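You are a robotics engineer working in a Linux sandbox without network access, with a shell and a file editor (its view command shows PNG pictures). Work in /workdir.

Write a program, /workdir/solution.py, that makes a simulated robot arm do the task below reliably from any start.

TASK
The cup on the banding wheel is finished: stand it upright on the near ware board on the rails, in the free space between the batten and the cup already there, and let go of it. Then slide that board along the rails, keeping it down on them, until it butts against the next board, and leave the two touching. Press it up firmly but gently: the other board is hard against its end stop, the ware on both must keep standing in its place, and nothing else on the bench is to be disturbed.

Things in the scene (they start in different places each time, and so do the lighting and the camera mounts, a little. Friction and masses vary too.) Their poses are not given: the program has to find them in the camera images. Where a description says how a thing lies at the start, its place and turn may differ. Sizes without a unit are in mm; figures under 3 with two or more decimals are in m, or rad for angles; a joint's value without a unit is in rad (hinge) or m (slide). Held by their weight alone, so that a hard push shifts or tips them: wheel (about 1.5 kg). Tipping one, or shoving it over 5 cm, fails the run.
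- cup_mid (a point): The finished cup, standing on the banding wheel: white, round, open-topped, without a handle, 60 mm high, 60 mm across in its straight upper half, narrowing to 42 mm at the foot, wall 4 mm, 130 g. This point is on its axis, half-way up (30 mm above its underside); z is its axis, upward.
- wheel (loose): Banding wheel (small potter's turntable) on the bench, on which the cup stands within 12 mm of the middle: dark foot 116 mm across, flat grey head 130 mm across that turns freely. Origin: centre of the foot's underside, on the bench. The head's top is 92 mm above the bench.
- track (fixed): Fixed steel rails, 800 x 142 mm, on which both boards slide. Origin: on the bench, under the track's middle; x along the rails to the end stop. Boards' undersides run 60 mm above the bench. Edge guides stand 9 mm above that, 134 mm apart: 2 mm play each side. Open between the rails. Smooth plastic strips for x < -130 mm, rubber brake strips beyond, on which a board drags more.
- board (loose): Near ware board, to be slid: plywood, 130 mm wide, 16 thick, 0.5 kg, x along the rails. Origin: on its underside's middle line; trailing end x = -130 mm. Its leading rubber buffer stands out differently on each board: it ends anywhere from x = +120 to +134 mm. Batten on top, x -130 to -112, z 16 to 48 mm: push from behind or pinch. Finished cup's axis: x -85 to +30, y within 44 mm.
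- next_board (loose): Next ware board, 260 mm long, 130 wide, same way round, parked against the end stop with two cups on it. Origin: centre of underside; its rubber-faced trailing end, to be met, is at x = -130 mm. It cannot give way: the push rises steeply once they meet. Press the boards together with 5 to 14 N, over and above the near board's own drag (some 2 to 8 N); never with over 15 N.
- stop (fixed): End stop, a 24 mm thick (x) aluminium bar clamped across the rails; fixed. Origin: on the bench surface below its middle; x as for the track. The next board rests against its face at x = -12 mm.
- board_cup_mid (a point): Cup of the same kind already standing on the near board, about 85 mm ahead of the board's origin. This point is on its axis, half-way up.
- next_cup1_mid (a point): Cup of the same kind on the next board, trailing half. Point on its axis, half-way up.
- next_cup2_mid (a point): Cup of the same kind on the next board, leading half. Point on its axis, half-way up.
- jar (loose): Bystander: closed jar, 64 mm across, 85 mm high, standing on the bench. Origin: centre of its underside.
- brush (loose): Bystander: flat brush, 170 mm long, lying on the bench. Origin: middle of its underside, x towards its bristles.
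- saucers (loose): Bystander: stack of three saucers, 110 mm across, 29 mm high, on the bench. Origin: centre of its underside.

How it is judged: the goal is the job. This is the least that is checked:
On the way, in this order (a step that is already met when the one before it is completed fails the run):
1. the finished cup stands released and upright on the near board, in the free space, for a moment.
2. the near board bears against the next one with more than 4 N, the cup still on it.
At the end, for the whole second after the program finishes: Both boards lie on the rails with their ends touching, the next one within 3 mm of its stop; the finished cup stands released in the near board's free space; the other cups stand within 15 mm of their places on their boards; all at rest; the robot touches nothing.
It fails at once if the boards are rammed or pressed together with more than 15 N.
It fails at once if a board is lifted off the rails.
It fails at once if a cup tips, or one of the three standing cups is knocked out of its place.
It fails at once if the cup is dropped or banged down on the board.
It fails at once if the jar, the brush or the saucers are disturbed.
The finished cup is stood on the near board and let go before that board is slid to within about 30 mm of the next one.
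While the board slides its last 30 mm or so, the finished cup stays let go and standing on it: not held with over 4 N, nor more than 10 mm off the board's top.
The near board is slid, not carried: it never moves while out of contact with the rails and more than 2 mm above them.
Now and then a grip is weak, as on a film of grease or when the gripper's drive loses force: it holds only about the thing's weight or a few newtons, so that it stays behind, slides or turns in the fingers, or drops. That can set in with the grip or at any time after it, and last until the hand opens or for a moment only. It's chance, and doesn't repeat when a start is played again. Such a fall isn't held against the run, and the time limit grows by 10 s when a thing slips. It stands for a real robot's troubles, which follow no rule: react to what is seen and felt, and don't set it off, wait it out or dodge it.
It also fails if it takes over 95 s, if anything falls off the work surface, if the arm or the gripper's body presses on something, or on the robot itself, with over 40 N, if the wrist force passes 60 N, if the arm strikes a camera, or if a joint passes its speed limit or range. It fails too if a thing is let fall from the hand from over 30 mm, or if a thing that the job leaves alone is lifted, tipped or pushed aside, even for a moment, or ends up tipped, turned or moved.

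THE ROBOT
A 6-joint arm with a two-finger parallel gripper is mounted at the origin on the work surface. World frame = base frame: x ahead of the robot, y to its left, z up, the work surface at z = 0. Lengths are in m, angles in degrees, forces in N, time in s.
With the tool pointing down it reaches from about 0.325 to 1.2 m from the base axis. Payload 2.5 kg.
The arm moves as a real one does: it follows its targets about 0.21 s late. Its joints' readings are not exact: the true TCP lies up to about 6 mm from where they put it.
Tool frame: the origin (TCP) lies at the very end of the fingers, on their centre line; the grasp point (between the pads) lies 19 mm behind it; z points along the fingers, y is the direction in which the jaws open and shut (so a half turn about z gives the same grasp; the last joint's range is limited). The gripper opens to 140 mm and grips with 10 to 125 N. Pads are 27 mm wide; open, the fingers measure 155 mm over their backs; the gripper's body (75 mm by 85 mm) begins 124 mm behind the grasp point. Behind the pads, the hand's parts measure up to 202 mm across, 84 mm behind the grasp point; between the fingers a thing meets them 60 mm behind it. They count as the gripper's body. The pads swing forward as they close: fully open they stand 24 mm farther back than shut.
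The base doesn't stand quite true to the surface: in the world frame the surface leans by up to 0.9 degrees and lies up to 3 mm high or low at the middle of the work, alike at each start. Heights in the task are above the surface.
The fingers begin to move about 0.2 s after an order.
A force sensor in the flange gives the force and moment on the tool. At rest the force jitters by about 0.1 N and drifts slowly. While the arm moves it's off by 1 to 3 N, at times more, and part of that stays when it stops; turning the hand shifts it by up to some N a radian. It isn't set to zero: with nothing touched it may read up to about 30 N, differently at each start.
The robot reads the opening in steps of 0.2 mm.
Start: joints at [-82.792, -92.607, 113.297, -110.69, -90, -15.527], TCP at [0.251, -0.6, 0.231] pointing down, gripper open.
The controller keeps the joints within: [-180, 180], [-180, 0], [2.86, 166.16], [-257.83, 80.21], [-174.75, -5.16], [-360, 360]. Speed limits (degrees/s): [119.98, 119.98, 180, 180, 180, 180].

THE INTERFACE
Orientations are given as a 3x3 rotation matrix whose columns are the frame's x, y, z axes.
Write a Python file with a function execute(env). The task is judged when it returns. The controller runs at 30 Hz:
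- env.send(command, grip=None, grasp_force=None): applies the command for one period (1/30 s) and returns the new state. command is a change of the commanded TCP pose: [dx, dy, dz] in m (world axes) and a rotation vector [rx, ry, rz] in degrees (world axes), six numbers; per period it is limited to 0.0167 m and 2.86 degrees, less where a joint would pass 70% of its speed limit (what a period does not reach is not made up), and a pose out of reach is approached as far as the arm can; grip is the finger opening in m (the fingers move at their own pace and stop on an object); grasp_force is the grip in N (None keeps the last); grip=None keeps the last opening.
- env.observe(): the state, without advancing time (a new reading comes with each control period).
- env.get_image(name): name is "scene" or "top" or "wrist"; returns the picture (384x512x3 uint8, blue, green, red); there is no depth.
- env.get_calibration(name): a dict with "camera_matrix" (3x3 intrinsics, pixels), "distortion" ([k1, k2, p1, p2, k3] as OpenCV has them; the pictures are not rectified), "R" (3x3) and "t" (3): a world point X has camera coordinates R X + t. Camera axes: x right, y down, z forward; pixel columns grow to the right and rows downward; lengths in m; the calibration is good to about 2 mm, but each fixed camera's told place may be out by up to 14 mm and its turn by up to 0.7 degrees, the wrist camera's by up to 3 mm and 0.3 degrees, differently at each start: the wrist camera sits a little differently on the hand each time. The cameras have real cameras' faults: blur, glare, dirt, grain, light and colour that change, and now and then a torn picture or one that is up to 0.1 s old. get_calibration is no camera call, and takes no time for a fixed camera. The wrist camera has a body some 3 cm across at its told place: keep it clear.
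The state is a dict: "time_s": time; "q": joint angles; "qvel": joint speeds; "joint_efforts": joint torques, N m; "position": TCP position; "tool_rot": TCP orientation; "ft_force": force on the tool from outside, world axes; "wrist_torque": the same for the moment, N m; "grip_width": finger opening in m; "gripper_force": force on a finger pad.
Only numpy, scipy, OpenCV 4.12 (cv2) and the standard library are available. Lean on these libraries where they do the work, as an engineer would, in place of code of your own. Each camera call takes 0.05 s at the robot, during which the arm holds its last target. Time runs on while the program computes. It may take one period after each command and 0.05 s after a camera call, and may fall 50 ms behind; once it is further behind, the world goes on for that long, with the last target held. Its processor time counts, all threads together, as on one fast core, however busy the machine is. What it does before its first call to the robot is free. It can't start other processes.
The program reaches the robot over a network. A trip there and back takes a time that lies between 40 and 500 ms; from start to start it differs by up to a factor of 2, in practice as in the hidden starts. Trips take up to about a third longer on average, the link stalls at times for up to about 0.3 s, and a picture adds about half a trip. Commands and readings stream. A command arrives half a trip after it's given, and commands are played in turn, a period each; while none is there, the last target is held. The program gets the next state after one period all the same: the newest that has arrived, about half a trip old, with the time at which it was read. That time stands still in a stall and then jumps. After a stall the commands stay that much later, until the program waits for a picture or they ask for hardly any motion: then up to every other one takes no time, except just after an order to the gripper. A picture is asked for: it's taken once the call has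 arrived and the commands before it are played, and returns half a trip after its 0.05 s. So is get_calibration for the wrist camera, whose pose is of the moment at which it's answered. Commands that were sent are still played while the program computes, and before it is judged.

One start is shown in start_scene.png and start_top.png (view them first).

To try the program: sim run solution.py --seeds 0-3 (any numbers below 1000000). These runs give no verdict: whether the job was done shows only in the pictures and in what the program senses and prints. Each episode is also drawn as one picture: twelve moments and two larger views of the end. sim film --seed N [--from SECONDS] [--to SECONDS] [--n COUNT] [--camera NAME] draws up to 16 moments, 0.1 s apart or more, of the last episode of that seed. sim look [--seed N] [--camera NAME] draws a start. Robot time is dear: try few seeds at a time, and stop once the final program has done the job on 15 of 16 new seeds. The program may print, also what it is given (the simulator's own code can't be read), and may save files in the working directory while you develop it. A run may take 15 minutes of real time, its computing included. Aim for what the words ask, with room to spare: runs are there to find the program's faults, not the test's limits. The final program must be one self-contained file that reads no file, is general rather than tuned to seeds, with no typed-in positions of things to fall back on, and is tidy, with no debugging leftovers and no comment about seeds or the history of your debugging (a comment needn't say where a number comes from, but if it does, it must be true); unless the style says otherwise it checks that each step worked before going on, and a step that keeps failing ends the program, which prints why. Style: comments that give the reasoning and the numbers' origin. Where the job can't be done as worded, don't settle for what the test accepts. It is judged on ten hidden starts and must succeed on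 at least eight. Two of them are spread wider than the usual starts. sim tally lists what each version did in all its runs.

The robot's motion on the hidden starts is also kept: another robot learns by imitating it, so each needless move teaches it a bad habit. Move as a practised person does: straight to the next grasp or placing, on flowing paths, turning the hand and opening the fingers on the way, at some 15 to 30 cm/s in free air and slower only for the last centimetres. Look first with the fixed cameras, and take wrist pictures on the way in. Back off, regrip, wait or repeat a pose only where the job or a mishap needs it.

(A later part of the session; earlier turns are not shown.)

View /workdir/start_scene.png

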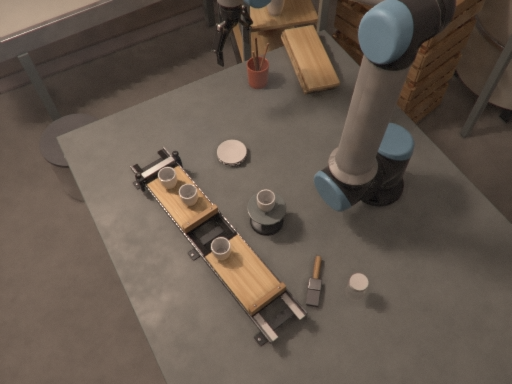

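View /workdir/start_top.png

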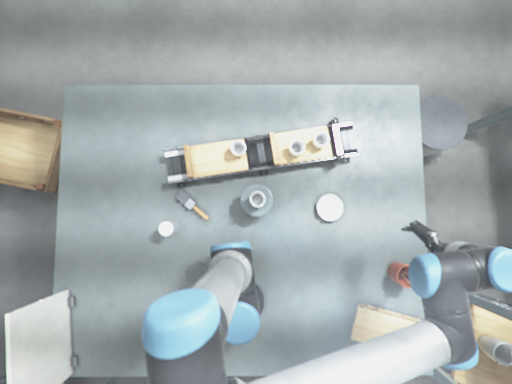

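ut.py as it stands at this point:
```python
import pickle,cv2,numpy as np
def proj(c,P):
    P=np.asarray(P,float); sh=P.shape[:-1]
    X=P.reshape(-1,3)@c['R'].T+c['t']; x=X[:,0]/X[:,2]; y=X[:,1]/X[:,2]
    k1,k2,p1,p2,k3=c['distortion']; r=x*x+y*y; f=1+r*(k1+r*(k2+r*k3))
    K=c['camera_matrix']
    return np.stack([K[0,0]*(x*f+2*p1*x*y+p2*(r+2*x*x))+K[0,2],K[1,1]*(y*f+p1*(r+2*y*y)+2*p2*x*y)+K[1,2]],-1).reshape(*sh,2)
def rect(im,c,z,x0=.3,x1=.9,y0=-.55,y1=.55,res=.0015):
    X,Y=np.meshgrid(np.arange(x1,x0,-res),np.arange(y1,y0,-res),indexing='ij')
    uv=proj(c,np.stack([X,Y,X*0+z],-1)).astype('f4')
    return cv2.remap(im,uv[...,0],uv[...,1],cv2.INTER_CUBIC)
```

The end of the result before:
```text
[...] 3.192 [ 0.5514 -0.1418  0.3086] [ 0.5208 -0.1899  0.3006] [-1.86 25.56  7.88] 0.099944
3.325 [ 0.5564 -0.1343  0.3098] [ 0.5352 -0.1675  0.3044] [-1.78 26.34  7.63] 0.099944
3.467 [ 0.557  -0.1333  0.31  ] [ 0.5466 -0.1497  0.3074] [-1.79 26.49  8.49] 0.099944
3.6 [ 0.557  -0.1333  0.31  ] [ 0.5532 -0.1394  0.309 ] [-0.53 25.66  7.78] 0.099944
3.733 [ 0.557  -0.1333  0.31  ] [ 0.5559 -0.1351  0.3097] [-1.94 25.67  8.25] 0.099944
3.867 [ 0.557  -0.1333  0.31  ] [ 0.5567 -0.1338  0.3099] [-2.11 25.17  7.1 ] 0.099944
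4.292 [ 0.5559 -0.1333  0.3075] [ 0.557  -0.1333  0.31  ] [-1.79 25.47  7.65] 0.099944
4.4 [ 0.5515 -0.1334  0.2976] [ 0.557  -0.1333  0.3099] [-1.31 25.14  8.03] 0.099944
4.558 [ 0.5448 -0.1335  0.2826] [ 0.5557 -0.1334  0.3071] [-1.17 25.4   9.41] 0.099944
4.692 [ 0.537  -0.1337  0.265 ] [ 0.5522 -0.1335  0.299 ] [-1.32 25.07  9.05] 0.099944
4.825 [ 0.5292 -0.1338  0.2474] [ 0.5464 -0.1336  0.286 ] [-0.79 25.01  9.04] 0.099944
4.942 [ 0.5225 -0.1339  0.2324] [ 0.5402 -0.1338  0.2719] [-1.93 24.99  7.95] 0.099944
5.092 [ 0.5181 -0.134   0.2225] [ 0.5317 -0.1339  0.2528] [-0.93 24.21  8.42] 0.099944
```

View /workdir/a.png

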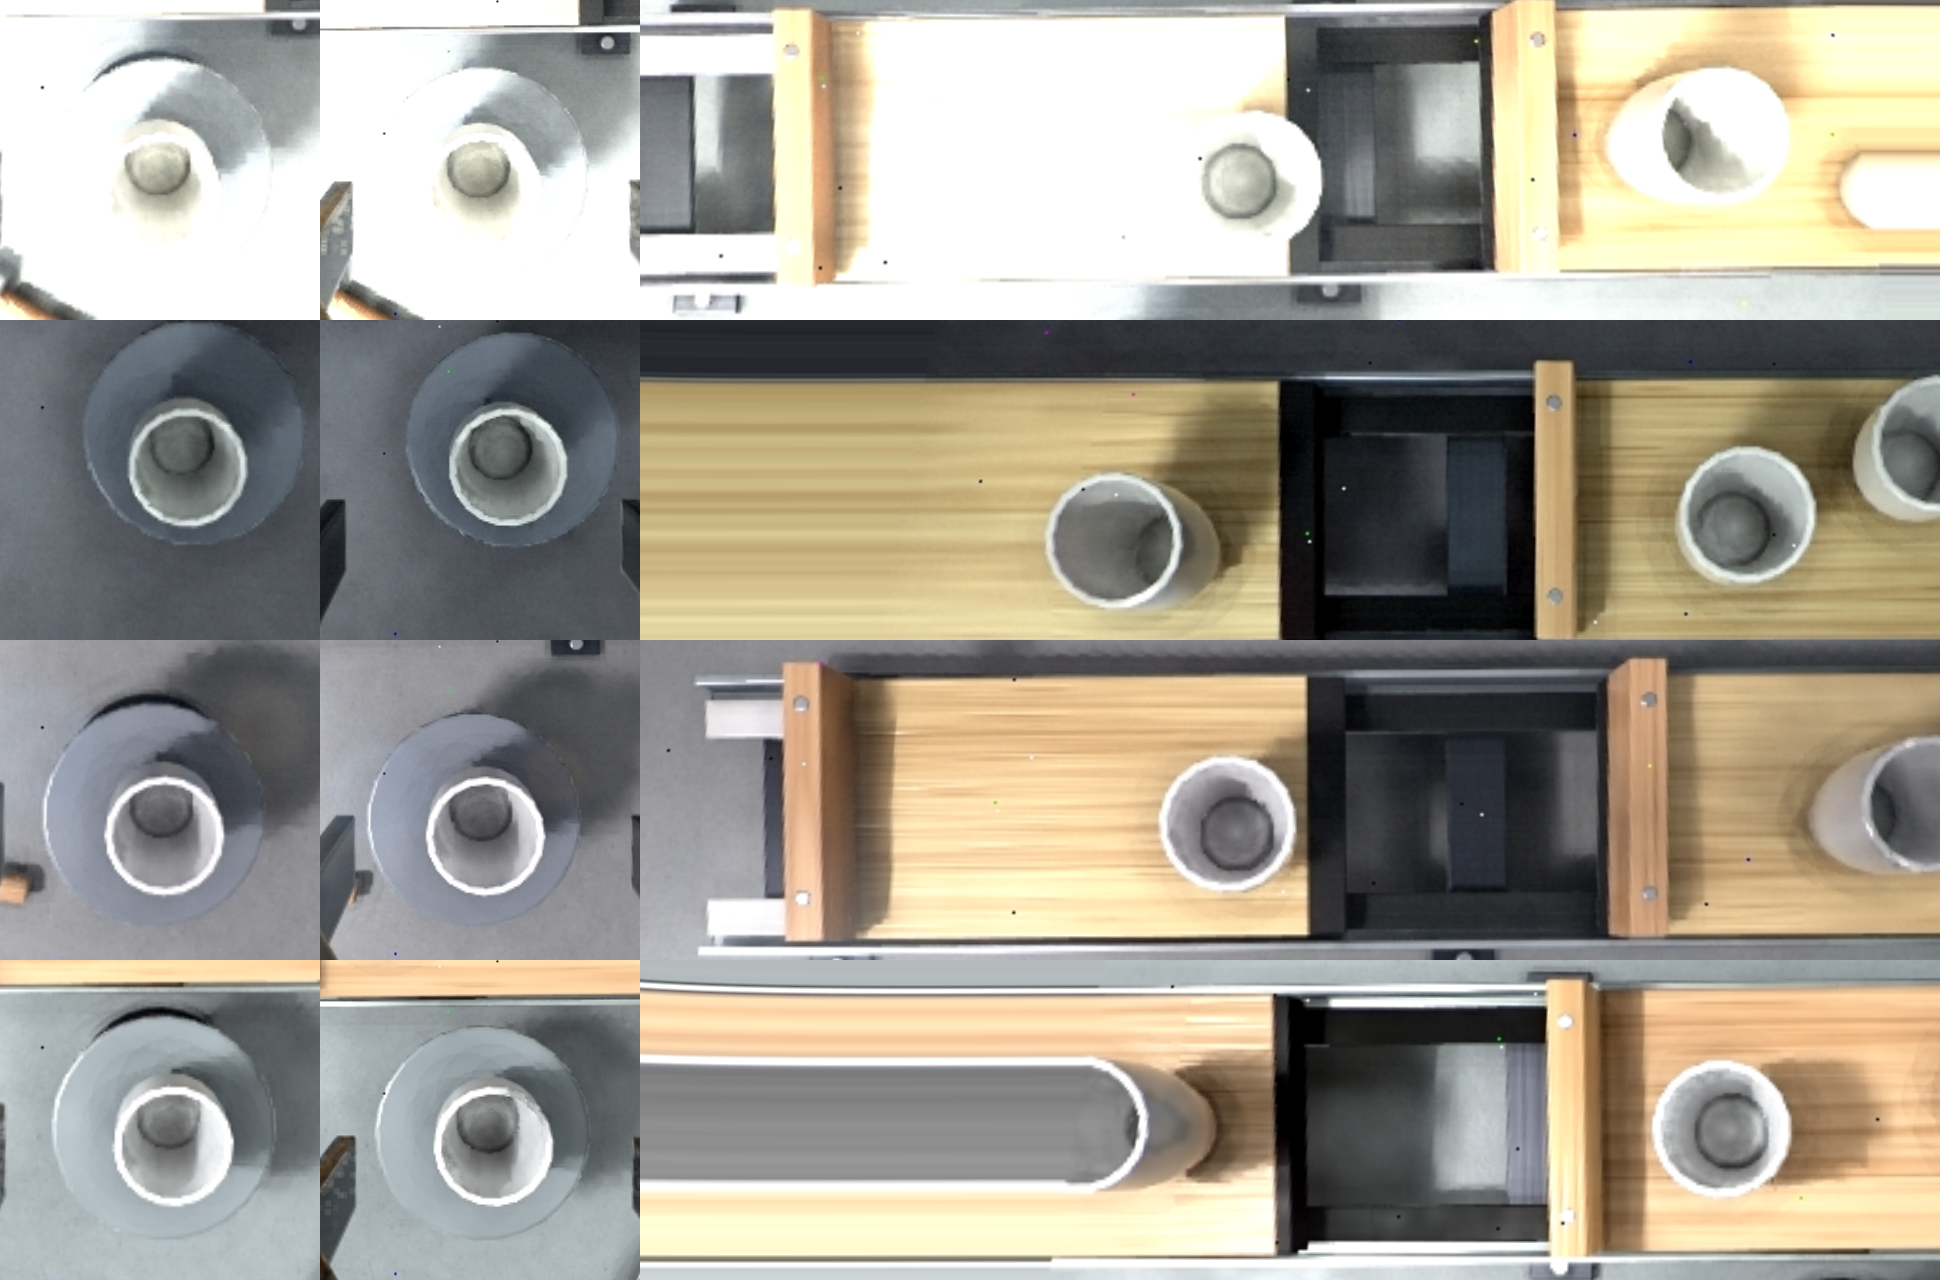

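```bash
cd /workdir; cat > vis.py <<'E'
import cv2
import numpy as np
from scipy.spatial.transform import Rotation

CUP_H = 0.060
WHEEL_TOP = 0.092
BOARD_TOP = 0.076
BATTEN_TOP = 0.108
BOARD_HALF_W = 0.065
TRAIL_X = -0.130
WOOD_END_X = 0.114


class Failure(Exception):
    pass


class Frame:
    """A frame in the plane of the bench."""

    def __init__(self, origin=(0.0, 0.0), yaw=0.0):
        self.origin, self.yaw = np.asarray(origin, float), yaw
        self.axes = np.array([[np.cos(yaw), np.sin(yaw)], [-np.sin(yaw), np.cos(yaw)]])
        self.ahead = np.append(self.axes[0], 0.0)

    def world(self, x, y, z):
        x, y, z = np.broadcast_arrays(x, y, z)
        xy = np.stack([x, y], -1) @ self.axes + self.origin
        return np.concatenate([xy, z[..., None]], -1)

    def local(self, point):
        return (np.asarray(point)[..., :2] - self.origin) @ self.axes.T


class View:
    """A picture with the pose of the camera that took it."""

    def __init__(self, image, calib):
        self.image, self.calib = image, calib
        self.centre = -calib["R"].T @ calib["t"]

    def project(self, points):
        c = self.calib
        flat = np.ascontiguousarray(points, float).reshape(-1, 3)
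        pixels, _ = cv2.projectPoints(flat, cv2.Rodrigues(c["R"])[0], c["t"], c["camera_matrix"], c["distortion"])
        return pixels.reshape(*points.shape[:-1], 2)

    def plane(self, frame, xs, ys, z):
        """The picture resampled on a level grid (columns xs, rows ys) at height z."""
        c = self.calib
        corner = frame.world(xs[0], ys[0], z)
        steps = np.vstack([frame.axes.T * [xs[1] - xs[0], ys[1] - ys[0]], [0, 0]])
        grid_to_camera = np.column_stack([c["R"] @ steps, c["R"] @ corner + c["t"]])
        maps = cv2.initUndistortRectifyMap(c["camera_matrix"], c["distortion"], np.linalg.inv(grid_to_camera),
                                           np.eye(3), (len(xs), len(ys)), cv2.CV_32FC1)
        return cv2.remap(self.image, *maps, cv2.INTER_LINEAR, borderMode=cv2.BORDER_REPLICATE).astype(np.float32)


def span(centre, half, step):
    n = round(half / step)
    return centre + step * np.arange(-n, n + 1)


def peak(score):
    return np.unravel_index(np.argmax(score), score.shape)


def ridge(view, frame, xs, ys, z, radius, offset, sign=1):
    """How clearly a bright (sign 1) or dark (-1) circle is centred on each grid point: (inner, outer)."""
    step = xs[1] - xs[0]
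    pad = int((radius + offset) / step) + 2
    grow = lambda v: v[0] + step * np.arange(-pad, len(v) + pad)
    grey = sign * np.log(view.plane(frame, grow(xs), grow(ys), z).mean(2) + 10)
    grey = cv2.GaussianBlur(grey, (0, 0), 0.7)
    mid = (np.array(grey.shape[::-1]) - 1) / 2
    inner, outer = [], []
    for angle in np.linspace(0, 2 * np.pi, 20, endpoint=False):
        ray = np.array([np.cos(angle), np.sin(angle)]) / step
        a, b, c = (cv2.getRectSubPix(grey, (len(xs), len(ys)), tuple(mid + r * ray))
                   for r in (radius - offset, radius, radius + offset))
        inner.append(b - a)
        outer.append(b - c)
    sides = np.clip([inner, outer], -0.25, 0.25)
    return sides.mean(1) - 0.5 * sides.std(1)


def fit_cup(view, guess, base_z, reach=0.04):
    frame, grid = Frame(guess[:2]), span(0, reach, 0.001)
    rim = ridge(view, frame, grid, grid, base_z + CUP_H, 0.028, 0.004)
    floor = ridge(view, frame, grid, grid, base_z + 0.005, 0.017, 0.003, -1)
    return rim, floor, grid
E
python3 -c "
from ut import *
from vis import *
import time
for i in (0,1,9,13):
    d=pickle.load(open(f'd/x{i}.pk','rb'));a,p,cup=d['coarse']
    for im,c,s in d['views'][:2]:
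        v=View(im,c);t=time.time()
        rim,fl,g=fit_cup(v,cup,.092);t=time.time()-t
        print(i,[( [round(g[k]*1e3) for k in peak(x)[::-1]],round(float(x.max()),3)) for x in (rim.sum(0),rim[0],fl.sum(0),fl.min(0),rim.sum(0)+fl.sum(0))],round(t,3))
        f=Frame(cup)
        print('   rim r',[(r,round(float(ridge(v,f,g,g,.152,r/1e3,.004).sum(0).max()),2)) for r in (26,27,27.5,28,28.5,29)])
        print('   fl r',[(r,round(float(ridge(v,f,g,g,.097,r/1e3,.003,-1).sum(0).max()),2)) for r in (15,16,17,18,19,20)])
"
```

```text
0 [([-16, -1], 0.018), ([1, -6], 0.065), ([-17, 0], 0.12), ([-17, 0], 0.048), ([-17, 0], 0.133)] 0.025
   rim r [(26, 0.02), (27, 0.02), (27.5, 0.02), (28, 0.02), (28.5, 0.01), (29, 0.01)]
   fl r [(15, 0.09), (16, 0.13), (17, 0.12), (18, 0.12), (19, 0.04), (20, -0.0)]
0 [([-16, -1], 0.01), ([3, -8], 0.075), ([-18, -1], 0.198), ([-18, -1], 0.03), ([-18, -1], 0.181)] 0.007
   rim r [(26, 0.03), (27, 0.02), (27.5, 0.01), (28, 0.01), (28.5, 0.01), (29, 0.0)]
   fl r [(15, 0.09), (16, 0.23), (17, 0.2), (18, 0.08), (19, 0.02), (20, 0.0)]
1 [([8, -12], 0.487), ([8, -12], 0.237), ([6, -14], 0.199), ([5, -14], 0.023), ([7, -13], 0.515)] 0.013
   rim r [(26, 0.26), (27, 0.49), (27.5, 0.49), (28, 0.49), (28.5, 0.47), (29, 0.39)]
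   fl r [(15, 0.09), (16, 0.21), (17, 0.2), (18, 0.05), (19, 0.0), (20, 0.01)]
1 [([8, -13], 0.473), ([8, -13], 0.223), ([7, -13], 0.371), ([7, -13], 0.184), ([8, -13], 0.844)] 0.01
   rim r [(26, 0.3), (27, 0.48), (27.5, 0.48), (28, 0.47), (28.5, 0.42), (29, 0.28)]
   fl r [(15, 0.01), (16, 0.24), (17, 0.37), (18, 0.32), (19, 0.1), (20, 0.01)]
9 [([-18, -3], 0.462), ([-18, -3], 0.212), ([25, -10], 0.038), ([29, -35], -0.005), ([-18, -4], 0.449)] 0.006
   rim r [(26, 0.31), (27, 0.47), (27.5, 0.47), (28, 0.46), (28.5, 0.41), (29, 0.26)]
   fl r [(15, 0.13), (16, 0.05), (17, 0.04), (18, 0.03), (19, 0.02), (20, 0.01)]
9 [([-18, -4], 0.441), ([-18, -4], 0.191), ([-20, -5], 0.164), ([5, 37], -0.004), ([-18, -4], 0.409)] 0.005
   rim r [(26, 0.33), (27, 0.45), (27.5, 0.45), (28, 0.44), (28.5, 0.4), (29, 0.26)]
   fl r [(15, 0.14), (16, 0.23), (17, 0.16), (18, 0.0), (19, 0.01), (20, 0.0)]
13 [([-12, -6], 0.378), ([-12, -6], 0.143), ([29, -14], 0.016), ([31, 37], -0.007), ([-13, -6], 0.345)] 0.006
   rim r [(26, 0.23), (27, 0.37), (27.5, 0.38), (28, 0.38), (28.5, 0.35), (29, 0.25)]
   fl r [(15, 0.14), (16, 0.09), (17, 0.02), (18, 0.04), (19, 0.03), (20, 0.03)]
13 [([-13, -6], 0.359), ([-13, -6], 0.112), ([-15, -7], 0.194), ([35, 19], -0.004), ([-14, -7], 0.473)] 0.006
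   rim r [(26, 0.23), (27, 0.36), (27.5, 0.38), (28, 0.36), (28.5, 0.34), (29, 0.23)]
   fl r [(15, 0.07), (16, 0.21), (17, 0.19), (18, 0.02), (19, 0.0), (20, -0.0)]
```

```bash
cd /workdir; python3 - <<'E'
s=open('vis.py').read()
s=s[:s.index('def fit_cup')]
s+='''
def fit_cup(view, guess, base_z, reach=0.04):
    frame, grid = Frame(guess[:2]), span(0, reach, 0.001)
    score = (ridge(view, frame, grid, grid, base_z + CUP_H, 0.0275, 0.004).sum(0)
             + ridge(view, frame, grid, grid, base_z + 0.005, 0.0165, 0.003, -1).sum(0))
    row, col = peak(score)
    return frame.world(grid[col], grid[row], base_z), score[row, col]


def woodness(view, frame, xs, ys):
    colour = cv2.GaussianBlur(view.plane(frame, xs, ys, BOARD_TOP), (0, 0), 1) + 8
    return np.log(colour[..., 2] / colour[..., 0])


WORK = Frame((0.65, 0.0))


def find_boards(view):
    step = 0.004
    xs, ys = span(0, 0.38, step), span(0, 0.65, step)
    wood = woodness(view, WORK, xs, ys)
    wood -= np.median(wood)
    wood = np.clip(wood / np.percentile(wood, 97), 0, 1)
    small = cv2.resize(wood, None, fx=0.5, fy=0.5, interpolation=cv2.INTER_AREA)

    def match(degrees, image, step):
        n = int(1.4 / step)
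        odd = lambda length: int(length / step / 2) * 2 + 1
        mid = (np.array(image.shape[::-1]) - 1) / 2
        turn = cv2.getRotationMatrix2D(tuple(mid), degrees, 1)
        turn[:, 2] += n / 2 - mid
        turned = cv2.warpAffine(image, turn, (n, n))
        one = 2 * cv2.blur(turned, (odd(0.244), odd(0.13))) - 1.6 * cv2.blur(turned, (odd(0.284), odd(0.18)))
        least, window = int(0.28 / step), odd(0.24)
        first = one[:, :-least]
        second = cv2.dilate(one, np.ones((1, window)), anchor=(0, 0))[:, least:]
        both = 2 * np.minimum(first, second) + first + second
        row, col = peak(both)
        cols = np.array([col, col + least + np.argmax(one[row, col + least:col + least + window])])
        frame = Frame(WORK.origin, np.radians(degrees))
        return both[row, col] / 4, degrees, frame.world((cols - n / 2) * step, (row - n / 2) * step, 0)[:, :2]

    rough = max((match(a, small, 2 * step) for a in range(0, 180, 5)), key=lambda m: m[0])[1]
    score, degrees, centres = max((match(rough + a, wood, step) for a in range(-3, 4)), key=lambda m: m[0])
    yaw = np.radians(degrees)
    frame = Frame(centres.mean(0), yaw)
    half = np.linalg.norm(centres[1] - centres[0]) / 2
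    rims = [ridge(view, frame, span(side * (half + 0.055), 0.045, 0.003), span(0, 0.045, 0.003),
                  BOARD_TOP + CUP_H, 0.027, 0.009).sum(0).max() for side in (-1, 1)]
    return score, yaw, centres, rims


def fit_boards(view, board, next_x):
    step = 0.001
    xs, ys = np.arange(-0.17, next_x + 0.26, step), span(0, 0.11, step)
    def red(frame, xs, ys, z):
        return cv2.GaussianBlur(np.log(view.plane(frame, xs, ys, z)[..., 2] + 10), (0, 0), 0.7)
    on_wood = ((xs > -0.09) & (xs < 0.09)) | ((xs > next_x + 0.045) & (xs < next_x + 0.22))
    u = view.project(board.world(xs, 0.0, BOARD_TOP))[:, 0]
    on_wood &= (u > 10) & (u < view.image.shape[1] - 10)
    pivot = xs[on_wood].mean()
    best = (-np.inf,)
    for turn in np.radians(span(0, 3, 0.2)):
        frame = Frame(board.world(pivot, 0, 0)[:2], board.yaw + turn)
        level = red(frame, xs[::4] - pivot, ys, BOARD_TOP)[:, on_wood[::4]]
        rise = np.zeros_like(level)
        rise[1:-1] = level[2:] - level[:-2]
        width = round(2 * BOARD_HALF_W / step)
        up, down = np.clip(rise, 0, 0.5).mean(1), np.clip(-rise, 0, 0.5).mean(1)
        score = up[:-width] + cv2.dilate(down, np.ones(3))[width:, 0]
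        row = np.argmax(score)
        if score[row] > best[0]:
            best = score[row], Frame(frame.world(-pivot, ys[row] + BOARD_HALF_W, 0)[:2], frame.yaw)
    side_score, frame = best

    def end(x, z, sign):
        xs = span(x, 0.04, step / 2)
        level = red(frame, xs, span(0, 0.06, 0.002), z)
        jump = np.clip(sign * (level[:, 6:] - level[:, :-6]), 0, 2).mean(0)
        jump = cv2.GaussianBlur(jump, (0, 0), 2).ravel()
        return xs[3 + np.argmax(jump)], jump.max()

    wood_end, s1 = end(WOOD_END_X, BOARD_TOP, -1)
    shift = wood_end - WOOD_END_X
    cam_x = frame.local(view.centre)[0]
    z = BOARD_TOP if cam_x < next_x + shift else BATTEN_TOP
    next_end, s2 = end(next_x + shift, z, 1)
    return Frame(frame.world(shift, 0, 0)[:2], frame.yaw), next_end - shift, (side_score, s1, s2)
'''
open('vis.py','w').write(s)
E
cat > t1.py <<'E'
from ut import *
from vis import *
import time
for k in range(16):
    d=pickle.load(open(f'd/s{k}.pk','rb'))
    for n in ('top','scene'):
        t=time.process_time();s,y,c,r=find_boards(View(d[n],d[n+'_c']))
        print(k,n[:3],round(s,2),round(np.degrees(y)),c.round(3).ravel(),np.round(r,2),round(time.process_time()-t,2))
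R=[]
for i in (0,1,9,13):
    d=pickle.load(open(f'd/x{i}.pk','rb'));a,p,cup=d['coarse']
    b=Frame(p[0],a);b=Frame(b.world(.008,0,0)[:2],a);nx=b.local(p[1])[0]-.122
    im,c,s=d['views'][0];v=View(im,c);t=time.process_time()
    f,n,sc=fit_boards(v,b,nx);print(i,b.local(f.origin),np.degrees(f.yaw-a),nx,n,np.round(sc,2),time.process_time()-t)
    row=[]
    for im,c,s in d['views'][0:1]+d['views'][2:]:
        v=View(im,c);im=cv2.resize(im,None,fx=2,fy=2,interpolation=cv2.INTER_CUBIC)
        for x0,x1,z in ((-.13,.114,.076),(-.13,-.112,.108),(n,n+.018,.108),(n,n+.244,.076)):
            P=f.world(np.array([x0,x1,x1,x0]),np.array([-1,-1,1,1])*.065,z)
            for q in v.project(P): cv2.drawMarker(im,tuple(int(round(u*2+.5)) for u in q),(255,0,255),cv2.MARKER_CROSS,9)
        row.append(im[:560])
    R.append(np.hstack([row[0],row[2][:,200:800]]))
cv2.imwrite('a.png',np.vstack(R))
E
python3 t1.py
```

View /workdir/a.png

```text
0 top 0.69 89 [ 0.697 -0.183  0.703  0.181] [0.31 0.02] 0.17
0 sce 0.72 89 [ 0.673 -0.174  0.679  0.17 ] [0.3  0.03] 0.05
1 top 0.66 98 [ 0.675 -0.104  0.622  0.273] [0.31 0.02] 0.05
1 sce 0.7 98 [ 0.696 -0.109  0.644  0.256] [0.29 0.03] 0.05
2 top 0.65 90 [ 0.592 -0.218  0.592  0.158] [0.27 0.05] 0.04
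2 sce 0.6 90 [ 0.576 -0.186  0.576  0.202] [0.16 0.03] 0.04
3 top 0.67 94 [ 0.58  -0.171  0.553  0.208] [0.3  0.03] 0.08
3 sce 0.58 95 [ 0.583 -0.128  0.552  0.23 ] [0.2  0.04] 0.08
4 top 0.71 89 [ 0.644 -0.238  0.65   0.13 ] [0.22 0.01] 0.07
4 sce 0.74 90 [ 0.648 -0.242  0.648  0.13 ] [0.17 0.03] 0.08
5 top 0.7 91 [ 0.615 -0.155  0.608  0.213] [0.28 0.03] 0.1
5 sce 0.64 92 [ 0.621 -0.155  0.609  0.209] [0.21 0.05] 0.06
6 top 0.69 93 [ 0.655 -0.206  0.634  0.197] [0.24 0.  ] 0.07
6 sce 0.71 93 [ 0.674 -0.197  0.654  0.194] [0.24 0.03] 0.07
7 top 0.7 91 [ 0.628 -0.222  0.621  0.17 ] [0.27 0.01] 0.08
7 sce 0.75 91 [ 0.612 -0.215  0.605  0.165] [0.2  0.01] 0.09
8 top 0.62 96 [ 0.651 -0.255  0.609  0.142] [0.26 0.02] 0.06
8 sce 0.69 96 [ 0.662 -0.25   0.622  0.128] [0.26 0.04] 0.08
9 top 0.61 96 [ 0.698 -0.174  0.657  0.22 ] [0.24 0.03] 0.07
9 sce 0.7 96 [ 0.681 -0.164  0.64   0.226] [0.17 0.03] 0.08
10 top 0.68 89 [ 0.601 -0.169  0.608  0.203] [0.31 0.03] 0.08
10 sce 0.71 90 [ 0.604 -0.154  0.604  0.202] [0.24 0.05] 0.08
11 top 0.72 89 [ 0.551 -0.3    0.557  0.064] [0.22 0.01] 0.09
11 sce 0.7 90 [ 0.564 -0.302  0.564  0.05 ] [0.14 0.03] 0.09
12 top 0.71 90 [ 0.624 -0.218  0.624  0.178] [0.39 0.03] 0.07
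12 sce 0.72 91 [ 0.632 -0.234  0.625  0.154] [0.28 0.04] 0.07
13 top 0.69 91 [ 0.658 -0.106  0.651  0.29 ] [0.27 0.04] 0.08
13 sce 0.69 91 [ 0.642 -0.114  0.635  0.27 ] [0.2  0.02] 0.09
14 top 0.68 97 [ 0.649 -0.208  0.605  0.15 ] [0.35 0.02] 0.08
14 sce 0.69 97 [ 0.652 -0.195  0.609  0.15 ] [0.37 0.03] 0.07
15 top 0.7 89 [ 0.669 -0.158  0.676  0.218] [0.35 0.03] 0.09
15 sce 0.76 89 [ 0.657 -0.154  0.664  0.202] [0.28 0.04] 0.09
0 [0.0018807 0.0056707] 1.0000000000000013 0.21800000000000003 0.21650000000000003 [0.41 0.46 0.96] 0.06848613700000028
1 [-0.00194638 -0.01572284] 0.2000000000000003 0.2380000000000001 0.2440000000000001 [0.93 1.59 1.66] 0.07542270399999973
9 [ 0.01201153 -0.0036085 ] 0.2000000000000003 0.258 0.2635 [0.97 1.11 0.99] 0.06918380500000021
13 [-0.00448354 -0.00314429] 0.6000000000000009 0.25400000000000006 0.25900000000000006 [0.6  1.15 0.7 ] 0.07495573700000024
```

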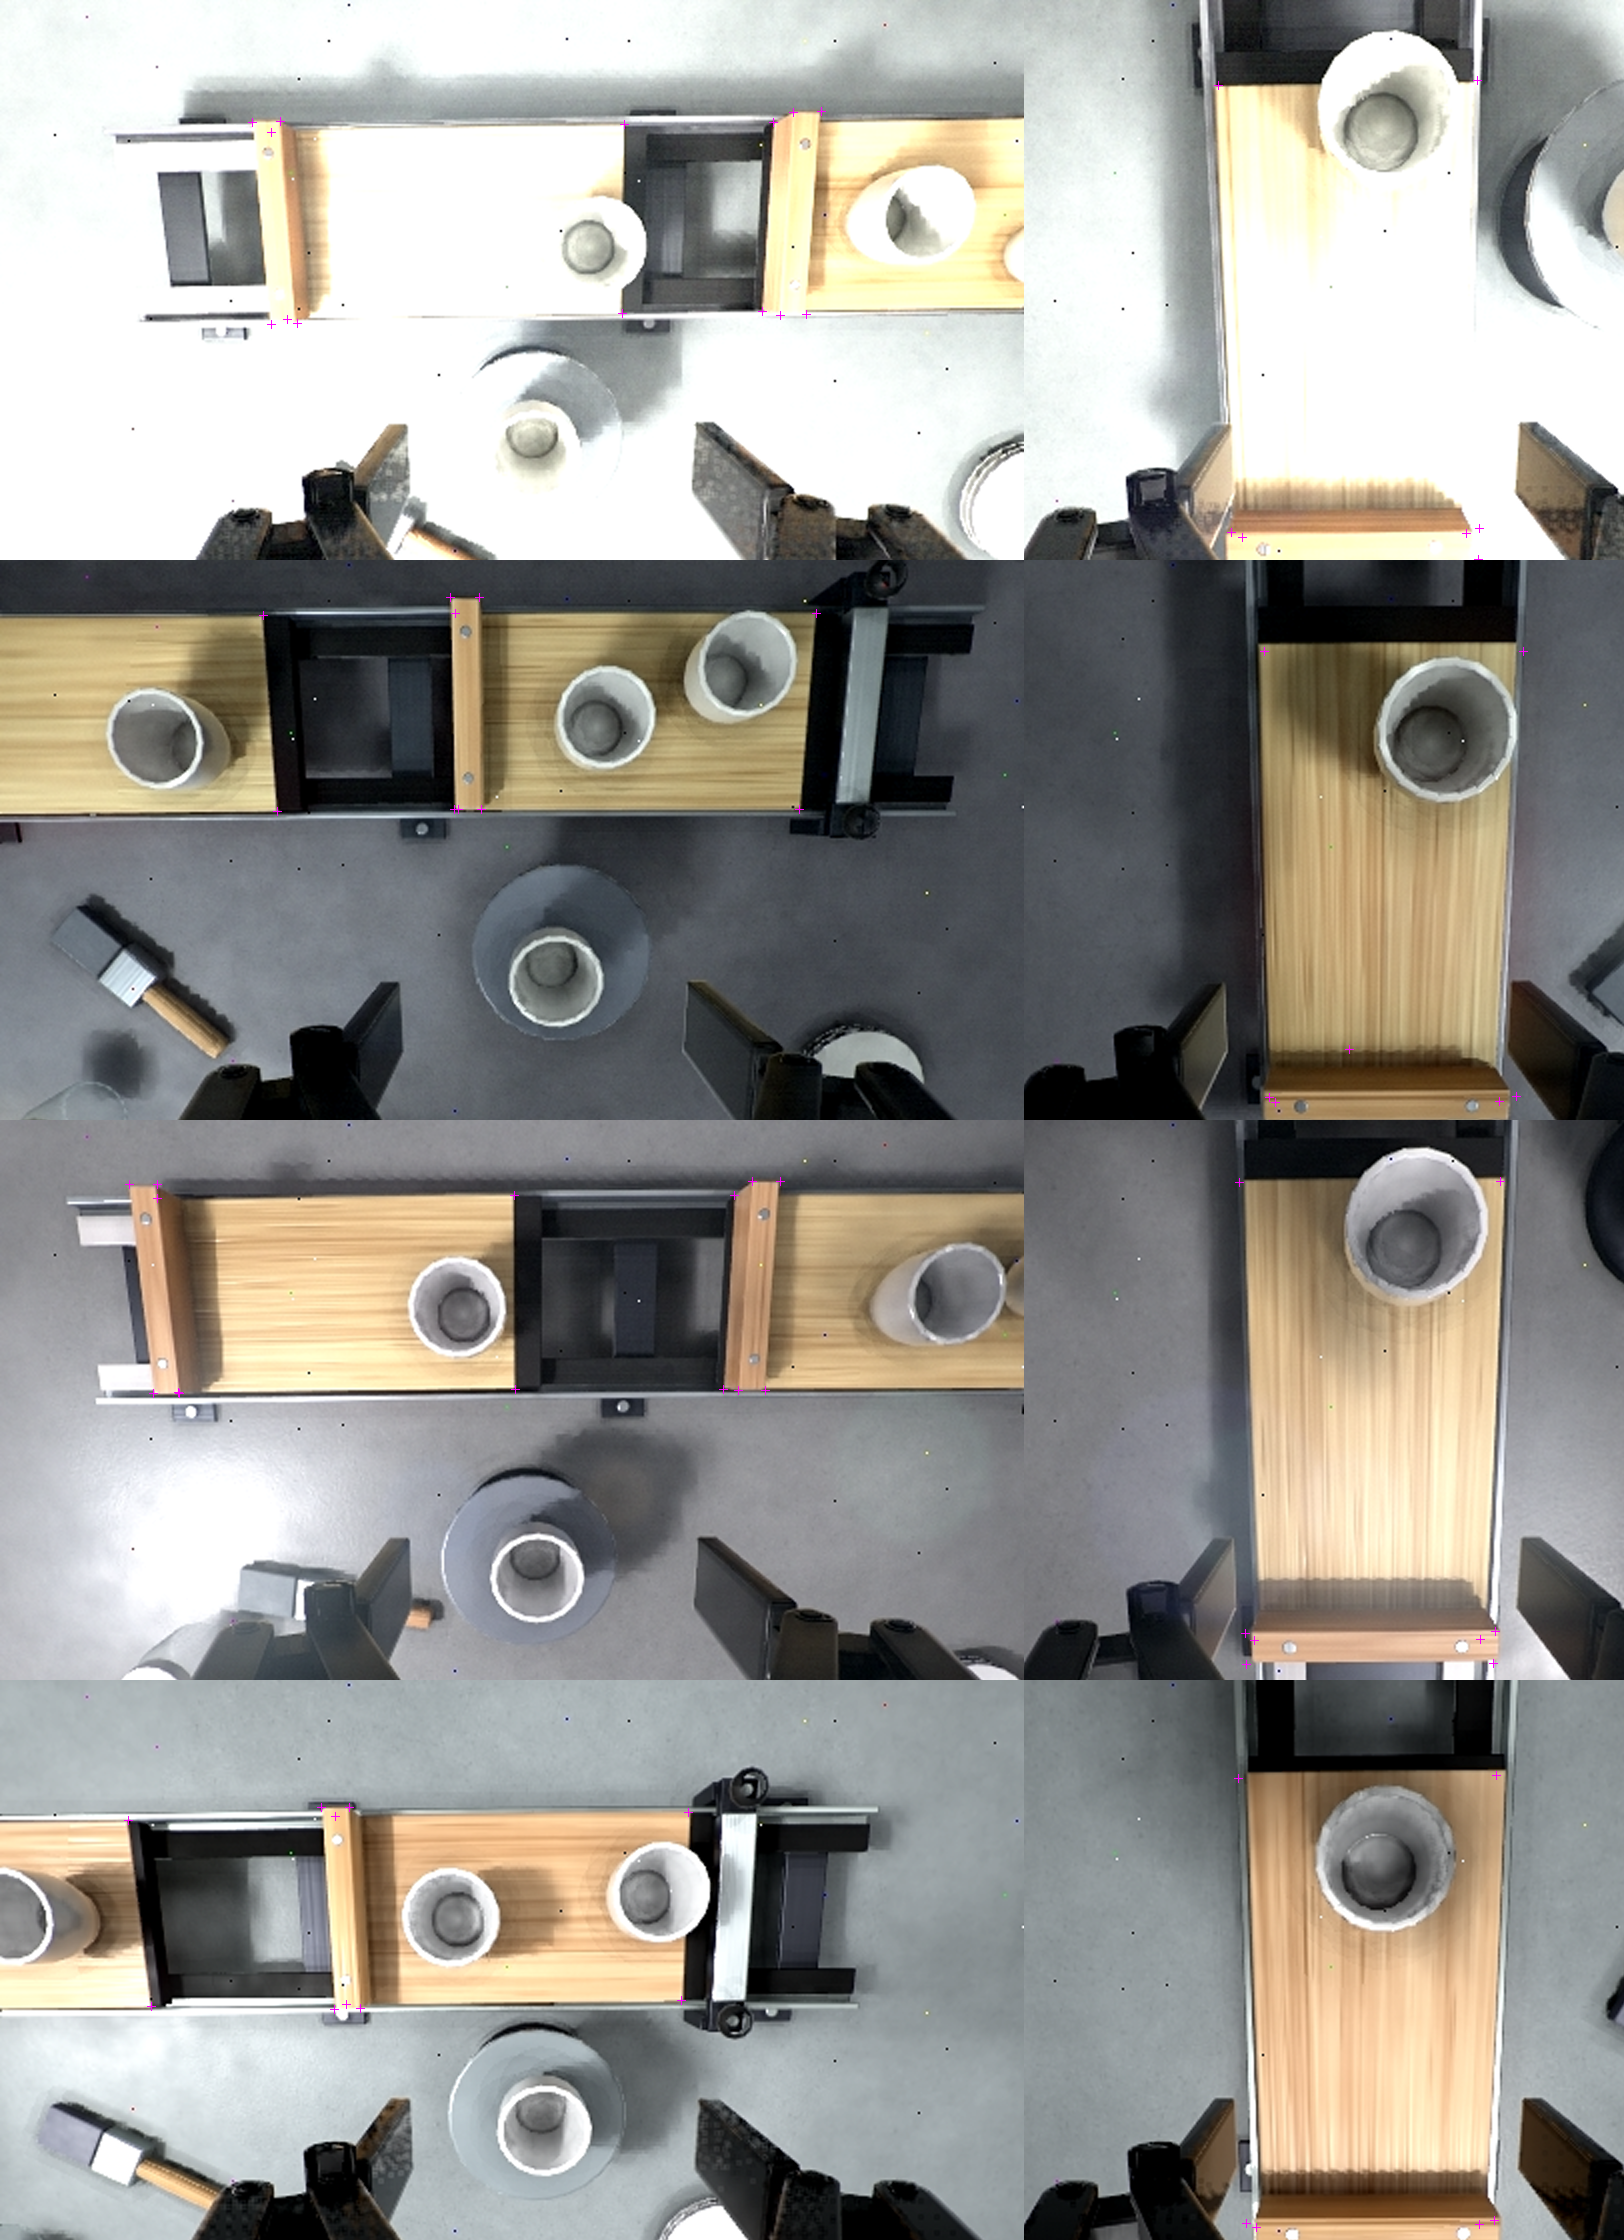

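```bash
cd /workdir; cat > mot.py <<'E'


PERIOD = 1 / 30
UP = np.array([0.0, 0.0, 1.0])


def pointing_down(yaw):
    return Rotation.from_euler("xz", [np.pi, yaw])


def rounded(points, radius):
    points = np.asarray(points, float)
    legs = np.linalg.norm(np.diff(points, axis=0), axis=1)
    points = points[np.append(True, legs > 1e-5)]
    legs = legs[legs > 1e-5]
    room = legs / 2
    room[[0, -1]] = legs[[0, -1]]
    u = np.linspace(0, 1, 25)[:, None]
    path = [points[:1]]
    for i in range(1, len(points) - 1):
        a = points[i] + (points[i - 1] - points[i]) * min(radius, room[i - 1]) / legs[i - 1]
        b = points[i] + (points[i + 1] - points[i]) * min(radius, room[i]) / legs[i]
        path.append((1 - u) ** 2 * a + 2 * u * (1 - u) * points[i] + u ** 2 * b)
    path = np.vstack(path + [points[-1:]])
    along = np.append(0, np.cumsum(np.linalg.norm(np.diff(path, axis=0), axis=1)))
    s = np.linspace(0, along[-1], max(int(along[-1] / 0.001), 4) + 1)
    return s, np.column_stack([np.interp(s, along, c) for c in path.T])


class Arm:
    def __init__(self, env):
        self.env = env
        self.calib = env.get_calibration("wrist")
        self.state = env.observe()
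        self.history = [self.state]
        self.target = self.state["position"].copy()
        self.turn = Rotation.from_matrix(self.state["tool_rot"])
        self.mount_rot = self.calib["R"] @ self.state["tool_rot"]
        self.mount_shift = self.calib["R"] @ self.target + self.calib["t"]
        self.opening = None
        self.grip = 20

    def step(self, target=None, turn=None):
        target = self.target if target is None else target
        turn = self.turn if turn is None else turn
        command = np.append(target - self.target, (turn * self.turn.inv()).as_rotvec(degrees=True))
        self.state = self.env.send(command, grip=self.opening, grasp_force=self.grip)
        self.target, self.turn = target, turn
        if self.state["time_s"] > self.history[-1]["time_s"]:
            self.history.append(self.state)

    def hold(self, seconds):
        for _ in range(round(seconds / PERIOD)):
            self.step()

    def force(self, n=3):
        return np.mean([s["ft_force"] for s in self.history[-n:]], 0)

    def moves(self, points, turn=None, speed=0.28, end_speed=0.0, radius=0.06, accel=0.6):
        s, path = rounded([self.target, *points], radius)
        ds = s[1]
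        start = self.turn
        swing = ((turn if turn is not None else start) * start.inv()).as_rotvec()
        speed = min(speed, s[-1] / (1.5 * np.linalg.norm(swing) / np.radians(70) + 1e-9))
        bend = np.linalg.norm(np.gradient(np.gradient(path, ds, axis=0), ds, axis=0), axis=1)
        v = np.minimum(speed, np.sqrt(accel / (bend + 1e-6)))
        v[0], v[-1] = 0, end_speed
        v = np.sqrt(np.min(v ** 2 + 2 * accel * np.abs(s[:, None] - s), axis=1))
        t = np.append(0, np.cumsum(2 * ds / (v[1:] + v[:-1])))
        for now in np.linspace(0, t[-1], int(np.ceil(t[-1] / PERIOD)) + 1)[1:]:
            u = np.interp(now, t, s) / s[-1]
            self.step(np.array([np.interp(now, t, c) for c in path.T]),
                      Rotation.from_rotvec(swing * u * u * (3 - 2 * u)) * start)
            yield u

    def move(self, *args, **kwargs):
        for _ in self.moves(*args, **kwargs):
            pass

    def look(self):
        image = self.env.get_image("wrist")
        rot = self.mount_rot @ self.turn.as_matrix().T
        return View(image, {**self.calib, "R": rot, "t": self.mount_shift - rot @ self.target})


def execute(env):
    arm = Arm(env)
    views = [View(env.get_image(n), env.get_calibration(n)) for n in ("top", "scene")]
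    _, yaw, centres, rims = find_boards(views[0])
    if rims[0] > rims[1]:
        centres, yaw = centres[::-1], yaw - np.pi
    board = Frame(Frame(centres[0], yaw).world(0.008, 0, 0)[:2], yaw)
    next_x = board.local(centres[1])[0] - 0.122
    xs, ys = span(0.15, 0.4, 0.003), span(0, 0.33, 0.003)
    score = ridge(views[0], board, xs, ys, WHEEL_TOP + CUP_H, 0.027, 0.01).min(0)
    score[abs(ys) < 0.09] = -1
    r, c = peak(score)
    cx, cy = xs[c], ys[r]
    side = np.sign(cy)
    hand = pointing_down(yaw - side * np.pi / 2)
    arm.opening = 0.1
    arm.move([board.world(cx, side * min(abs(cy), 0.135), 0.31)], hand)
    arm.hold(0.27)
    view = arm.look()
    cup, sc = fit_cup(view, board.world(cx, cy, 0), WHEEL_TOP)
    board, next_x, scs = fit_boards(view, board, next_x)
    print(cup, sc, board.origin, board.yaw, next_x, scs)
    env.note("board", (board.origin, board.yaw, next_x, cup))
    hand = pointing_down(board.yaw - side * np.pi / 2)
    arm.move([cup + UP * 0.1, cup + UP * 0.02], hand)
    arm.hold(0.1)
    arm.opening = 0.0
    env.note("close", 0)
    arm.hold(1.0)
    cx, cy = board.local(cup)
    z = 0.14
    env.note("lift", 0)
    arm.move([board.world(cx, cy, z), board.world(-0.03, cy, z), board.world(-0.03, 0, z)], radius=0.1, speed=0.22)
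    arm.look()
    arm.move([board.world(-0.03, 0, 0.096 + 0.009)], end_speed=0.005)
    env.note("place", 0)
    arm.hold(0.5)
    f0 = arm.force(5)
    while (arm.force(2) - f0)[2] < 4 and arm.target[2] > 0.085:
        arm.step(arm.target - UP * 0.005 * PERIOD)
    arm.hold(0.7)
    env.note("open", 0)
    arm.opening = 0.085
    arm.hold(0.7)
    for u in arm.moves([board.world(-0.03, 0, 0.16), board.world(-0.16, 0, 0.16), board.world(-0.16, 0, 0.086)], radius=0.03):
        if u > 0.35:
            arm.opening = 0
    arm.hold(0.5)
    env.note("push", 0)
    arm.move([board.world(next_x - 0.264 - 0.0075 - 0.010, 0, 0.086)], speed=0.06, end_speed=0.002)
    env.note("creep", 0)
    for i in range(30):
        arm.step(arm.target + board.ahead * 0.002 * PERIOD)
    f0 = arm.force(10)
    for i in range(500):
        arm.step(arm.target + board.ahead * 0.002 * PERIOD)
        if (f0 - arm.force(2)) @ board.ahead > 5:
            break
    arm.hold(1.5)
    env.note("back", 0)
    for i in range(30):
        arm.step(arm.target - board.ahead * 0.004 * PERIOD)
    arm.move([arm.target - board.ahead * 0.02, arm.target - board.ahead * 0.02 + UP * 0.1])
    arm.hold(0.3)
    arm.look()
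E
cat > wrap.py <<'E'

_execute=execute
def execute(env):
    import pickle,os,traceback
    class P:
        def __init__(s): s.log=[];s.im=[];s.notes=[];s.cal={};s.p=None
        def send(s,c,grip=None,grasp_force=None):
            st=env.send(c,grip=grip,grasp_force=grasp_force); s.p=s.p+np.array(c[:3]); s.log.append((s.p,grip,st)); return st
        def observe(s):
            st=env.observe()
            if s.p is None: s.p=st['position'].copy()
            return st
        def get_image(s,n):
            im=env.get_image(n); s.im.append((n,im,len(s.log))); return im
        def get_calibration(s,n):
            c=env.get_calibration(n); s.cal[n]=c; return c
        def note(s,k,v): s.notes.append((k,len(s.log),v))
    p=P(); views=[]
    _i=View.__init__
    def init(s,im,c): _i(s,im,c); views.append((im,c,len(p.log)))
    View.__init__=init
    def spy(name):
        f=globals()[name]
        def g(*a,**k):
            n=len(p.log); p.notes.append((name,n,None)); r=f(*a,**k)
            cv=lambda x:(x.origin,x.yaw) if isinstance(x,Frame) else x
            p.notes.append((name+'>',len(p.log),tuple(map(cv,r)) if isinstance(r,tuple) else cv(r))); return r
        globals()[name]=g
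    for n in ('survey','fit_cup','fit_boards','cup_in_hand','grasp','carry','set_down','slide','press','inspect'):
        if n in globals(): spy(n)
    try: _execute(p)
    except Exception: print(traceback.format_exc())
    key='%.5f'%p.cal['top']['t'][0]
    print('key',key)
    pickle.dump(dict(log=p.log,views=views,notes=p.notes,cal=p.cal),open('/workdir/d/r_%s.pk'%key,'wb'))
E
cat > run.sh <<'E'
#!/bin/bash
# usage: run.sh program seeds
cat $1 wrap.py > dbg.py
sim run dbg.py --seeds $2 > out.txt; grep -v '^ *key' out.txt
awk '/^seed [0-9]+:/{s=$2+0} /^ *key/{print "mv d/r_"$2".pk d/r"s".pk"}' out.txt | sh
E
chmod +x run.sh; cat vis.py mot.py > v1.py; ./run.sh v1.py 0-1
```

```text
seed 0: ran (32.38 s, 0.18 s of it while the program computed)
  peaks (forces smoothed over 0.04 s; joint_speed as a share of its limit): {'wrist_N': 16.97, 'joint_speed': 0.29}
  printed:
    [0.53595199 0.11367598 0.092     ] 0.23940183 [0.68616281 0.16117242] -1.5742869852988852 0.21650000000000003 (np.float32(0.4814638), np.float32(0.5646803), np.float32(0.96759325))
seed 1: ran (34.76 s, 0.21 s of it while the program computed)
  peaks (forces smoothed over 0.04 s; joint_speed as a share of its limit): {'wrist_N': 21.53, 'joint_speed': 0.27}
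  printed:
    [ 0.5039688 -0.0829592  0.092    ] 0.6111305 [0.62982446 0.24814387] -1.424188669627373 0.2435 (np.float32(0.8982302), np.float32(1.5885987), np.float32(1.627739))
seed 0 drawn, picture: /workdir/pics/film_24_0.png
seed 1 drawn, picture: /workdir/pics/film_24_1.png
2 run
```

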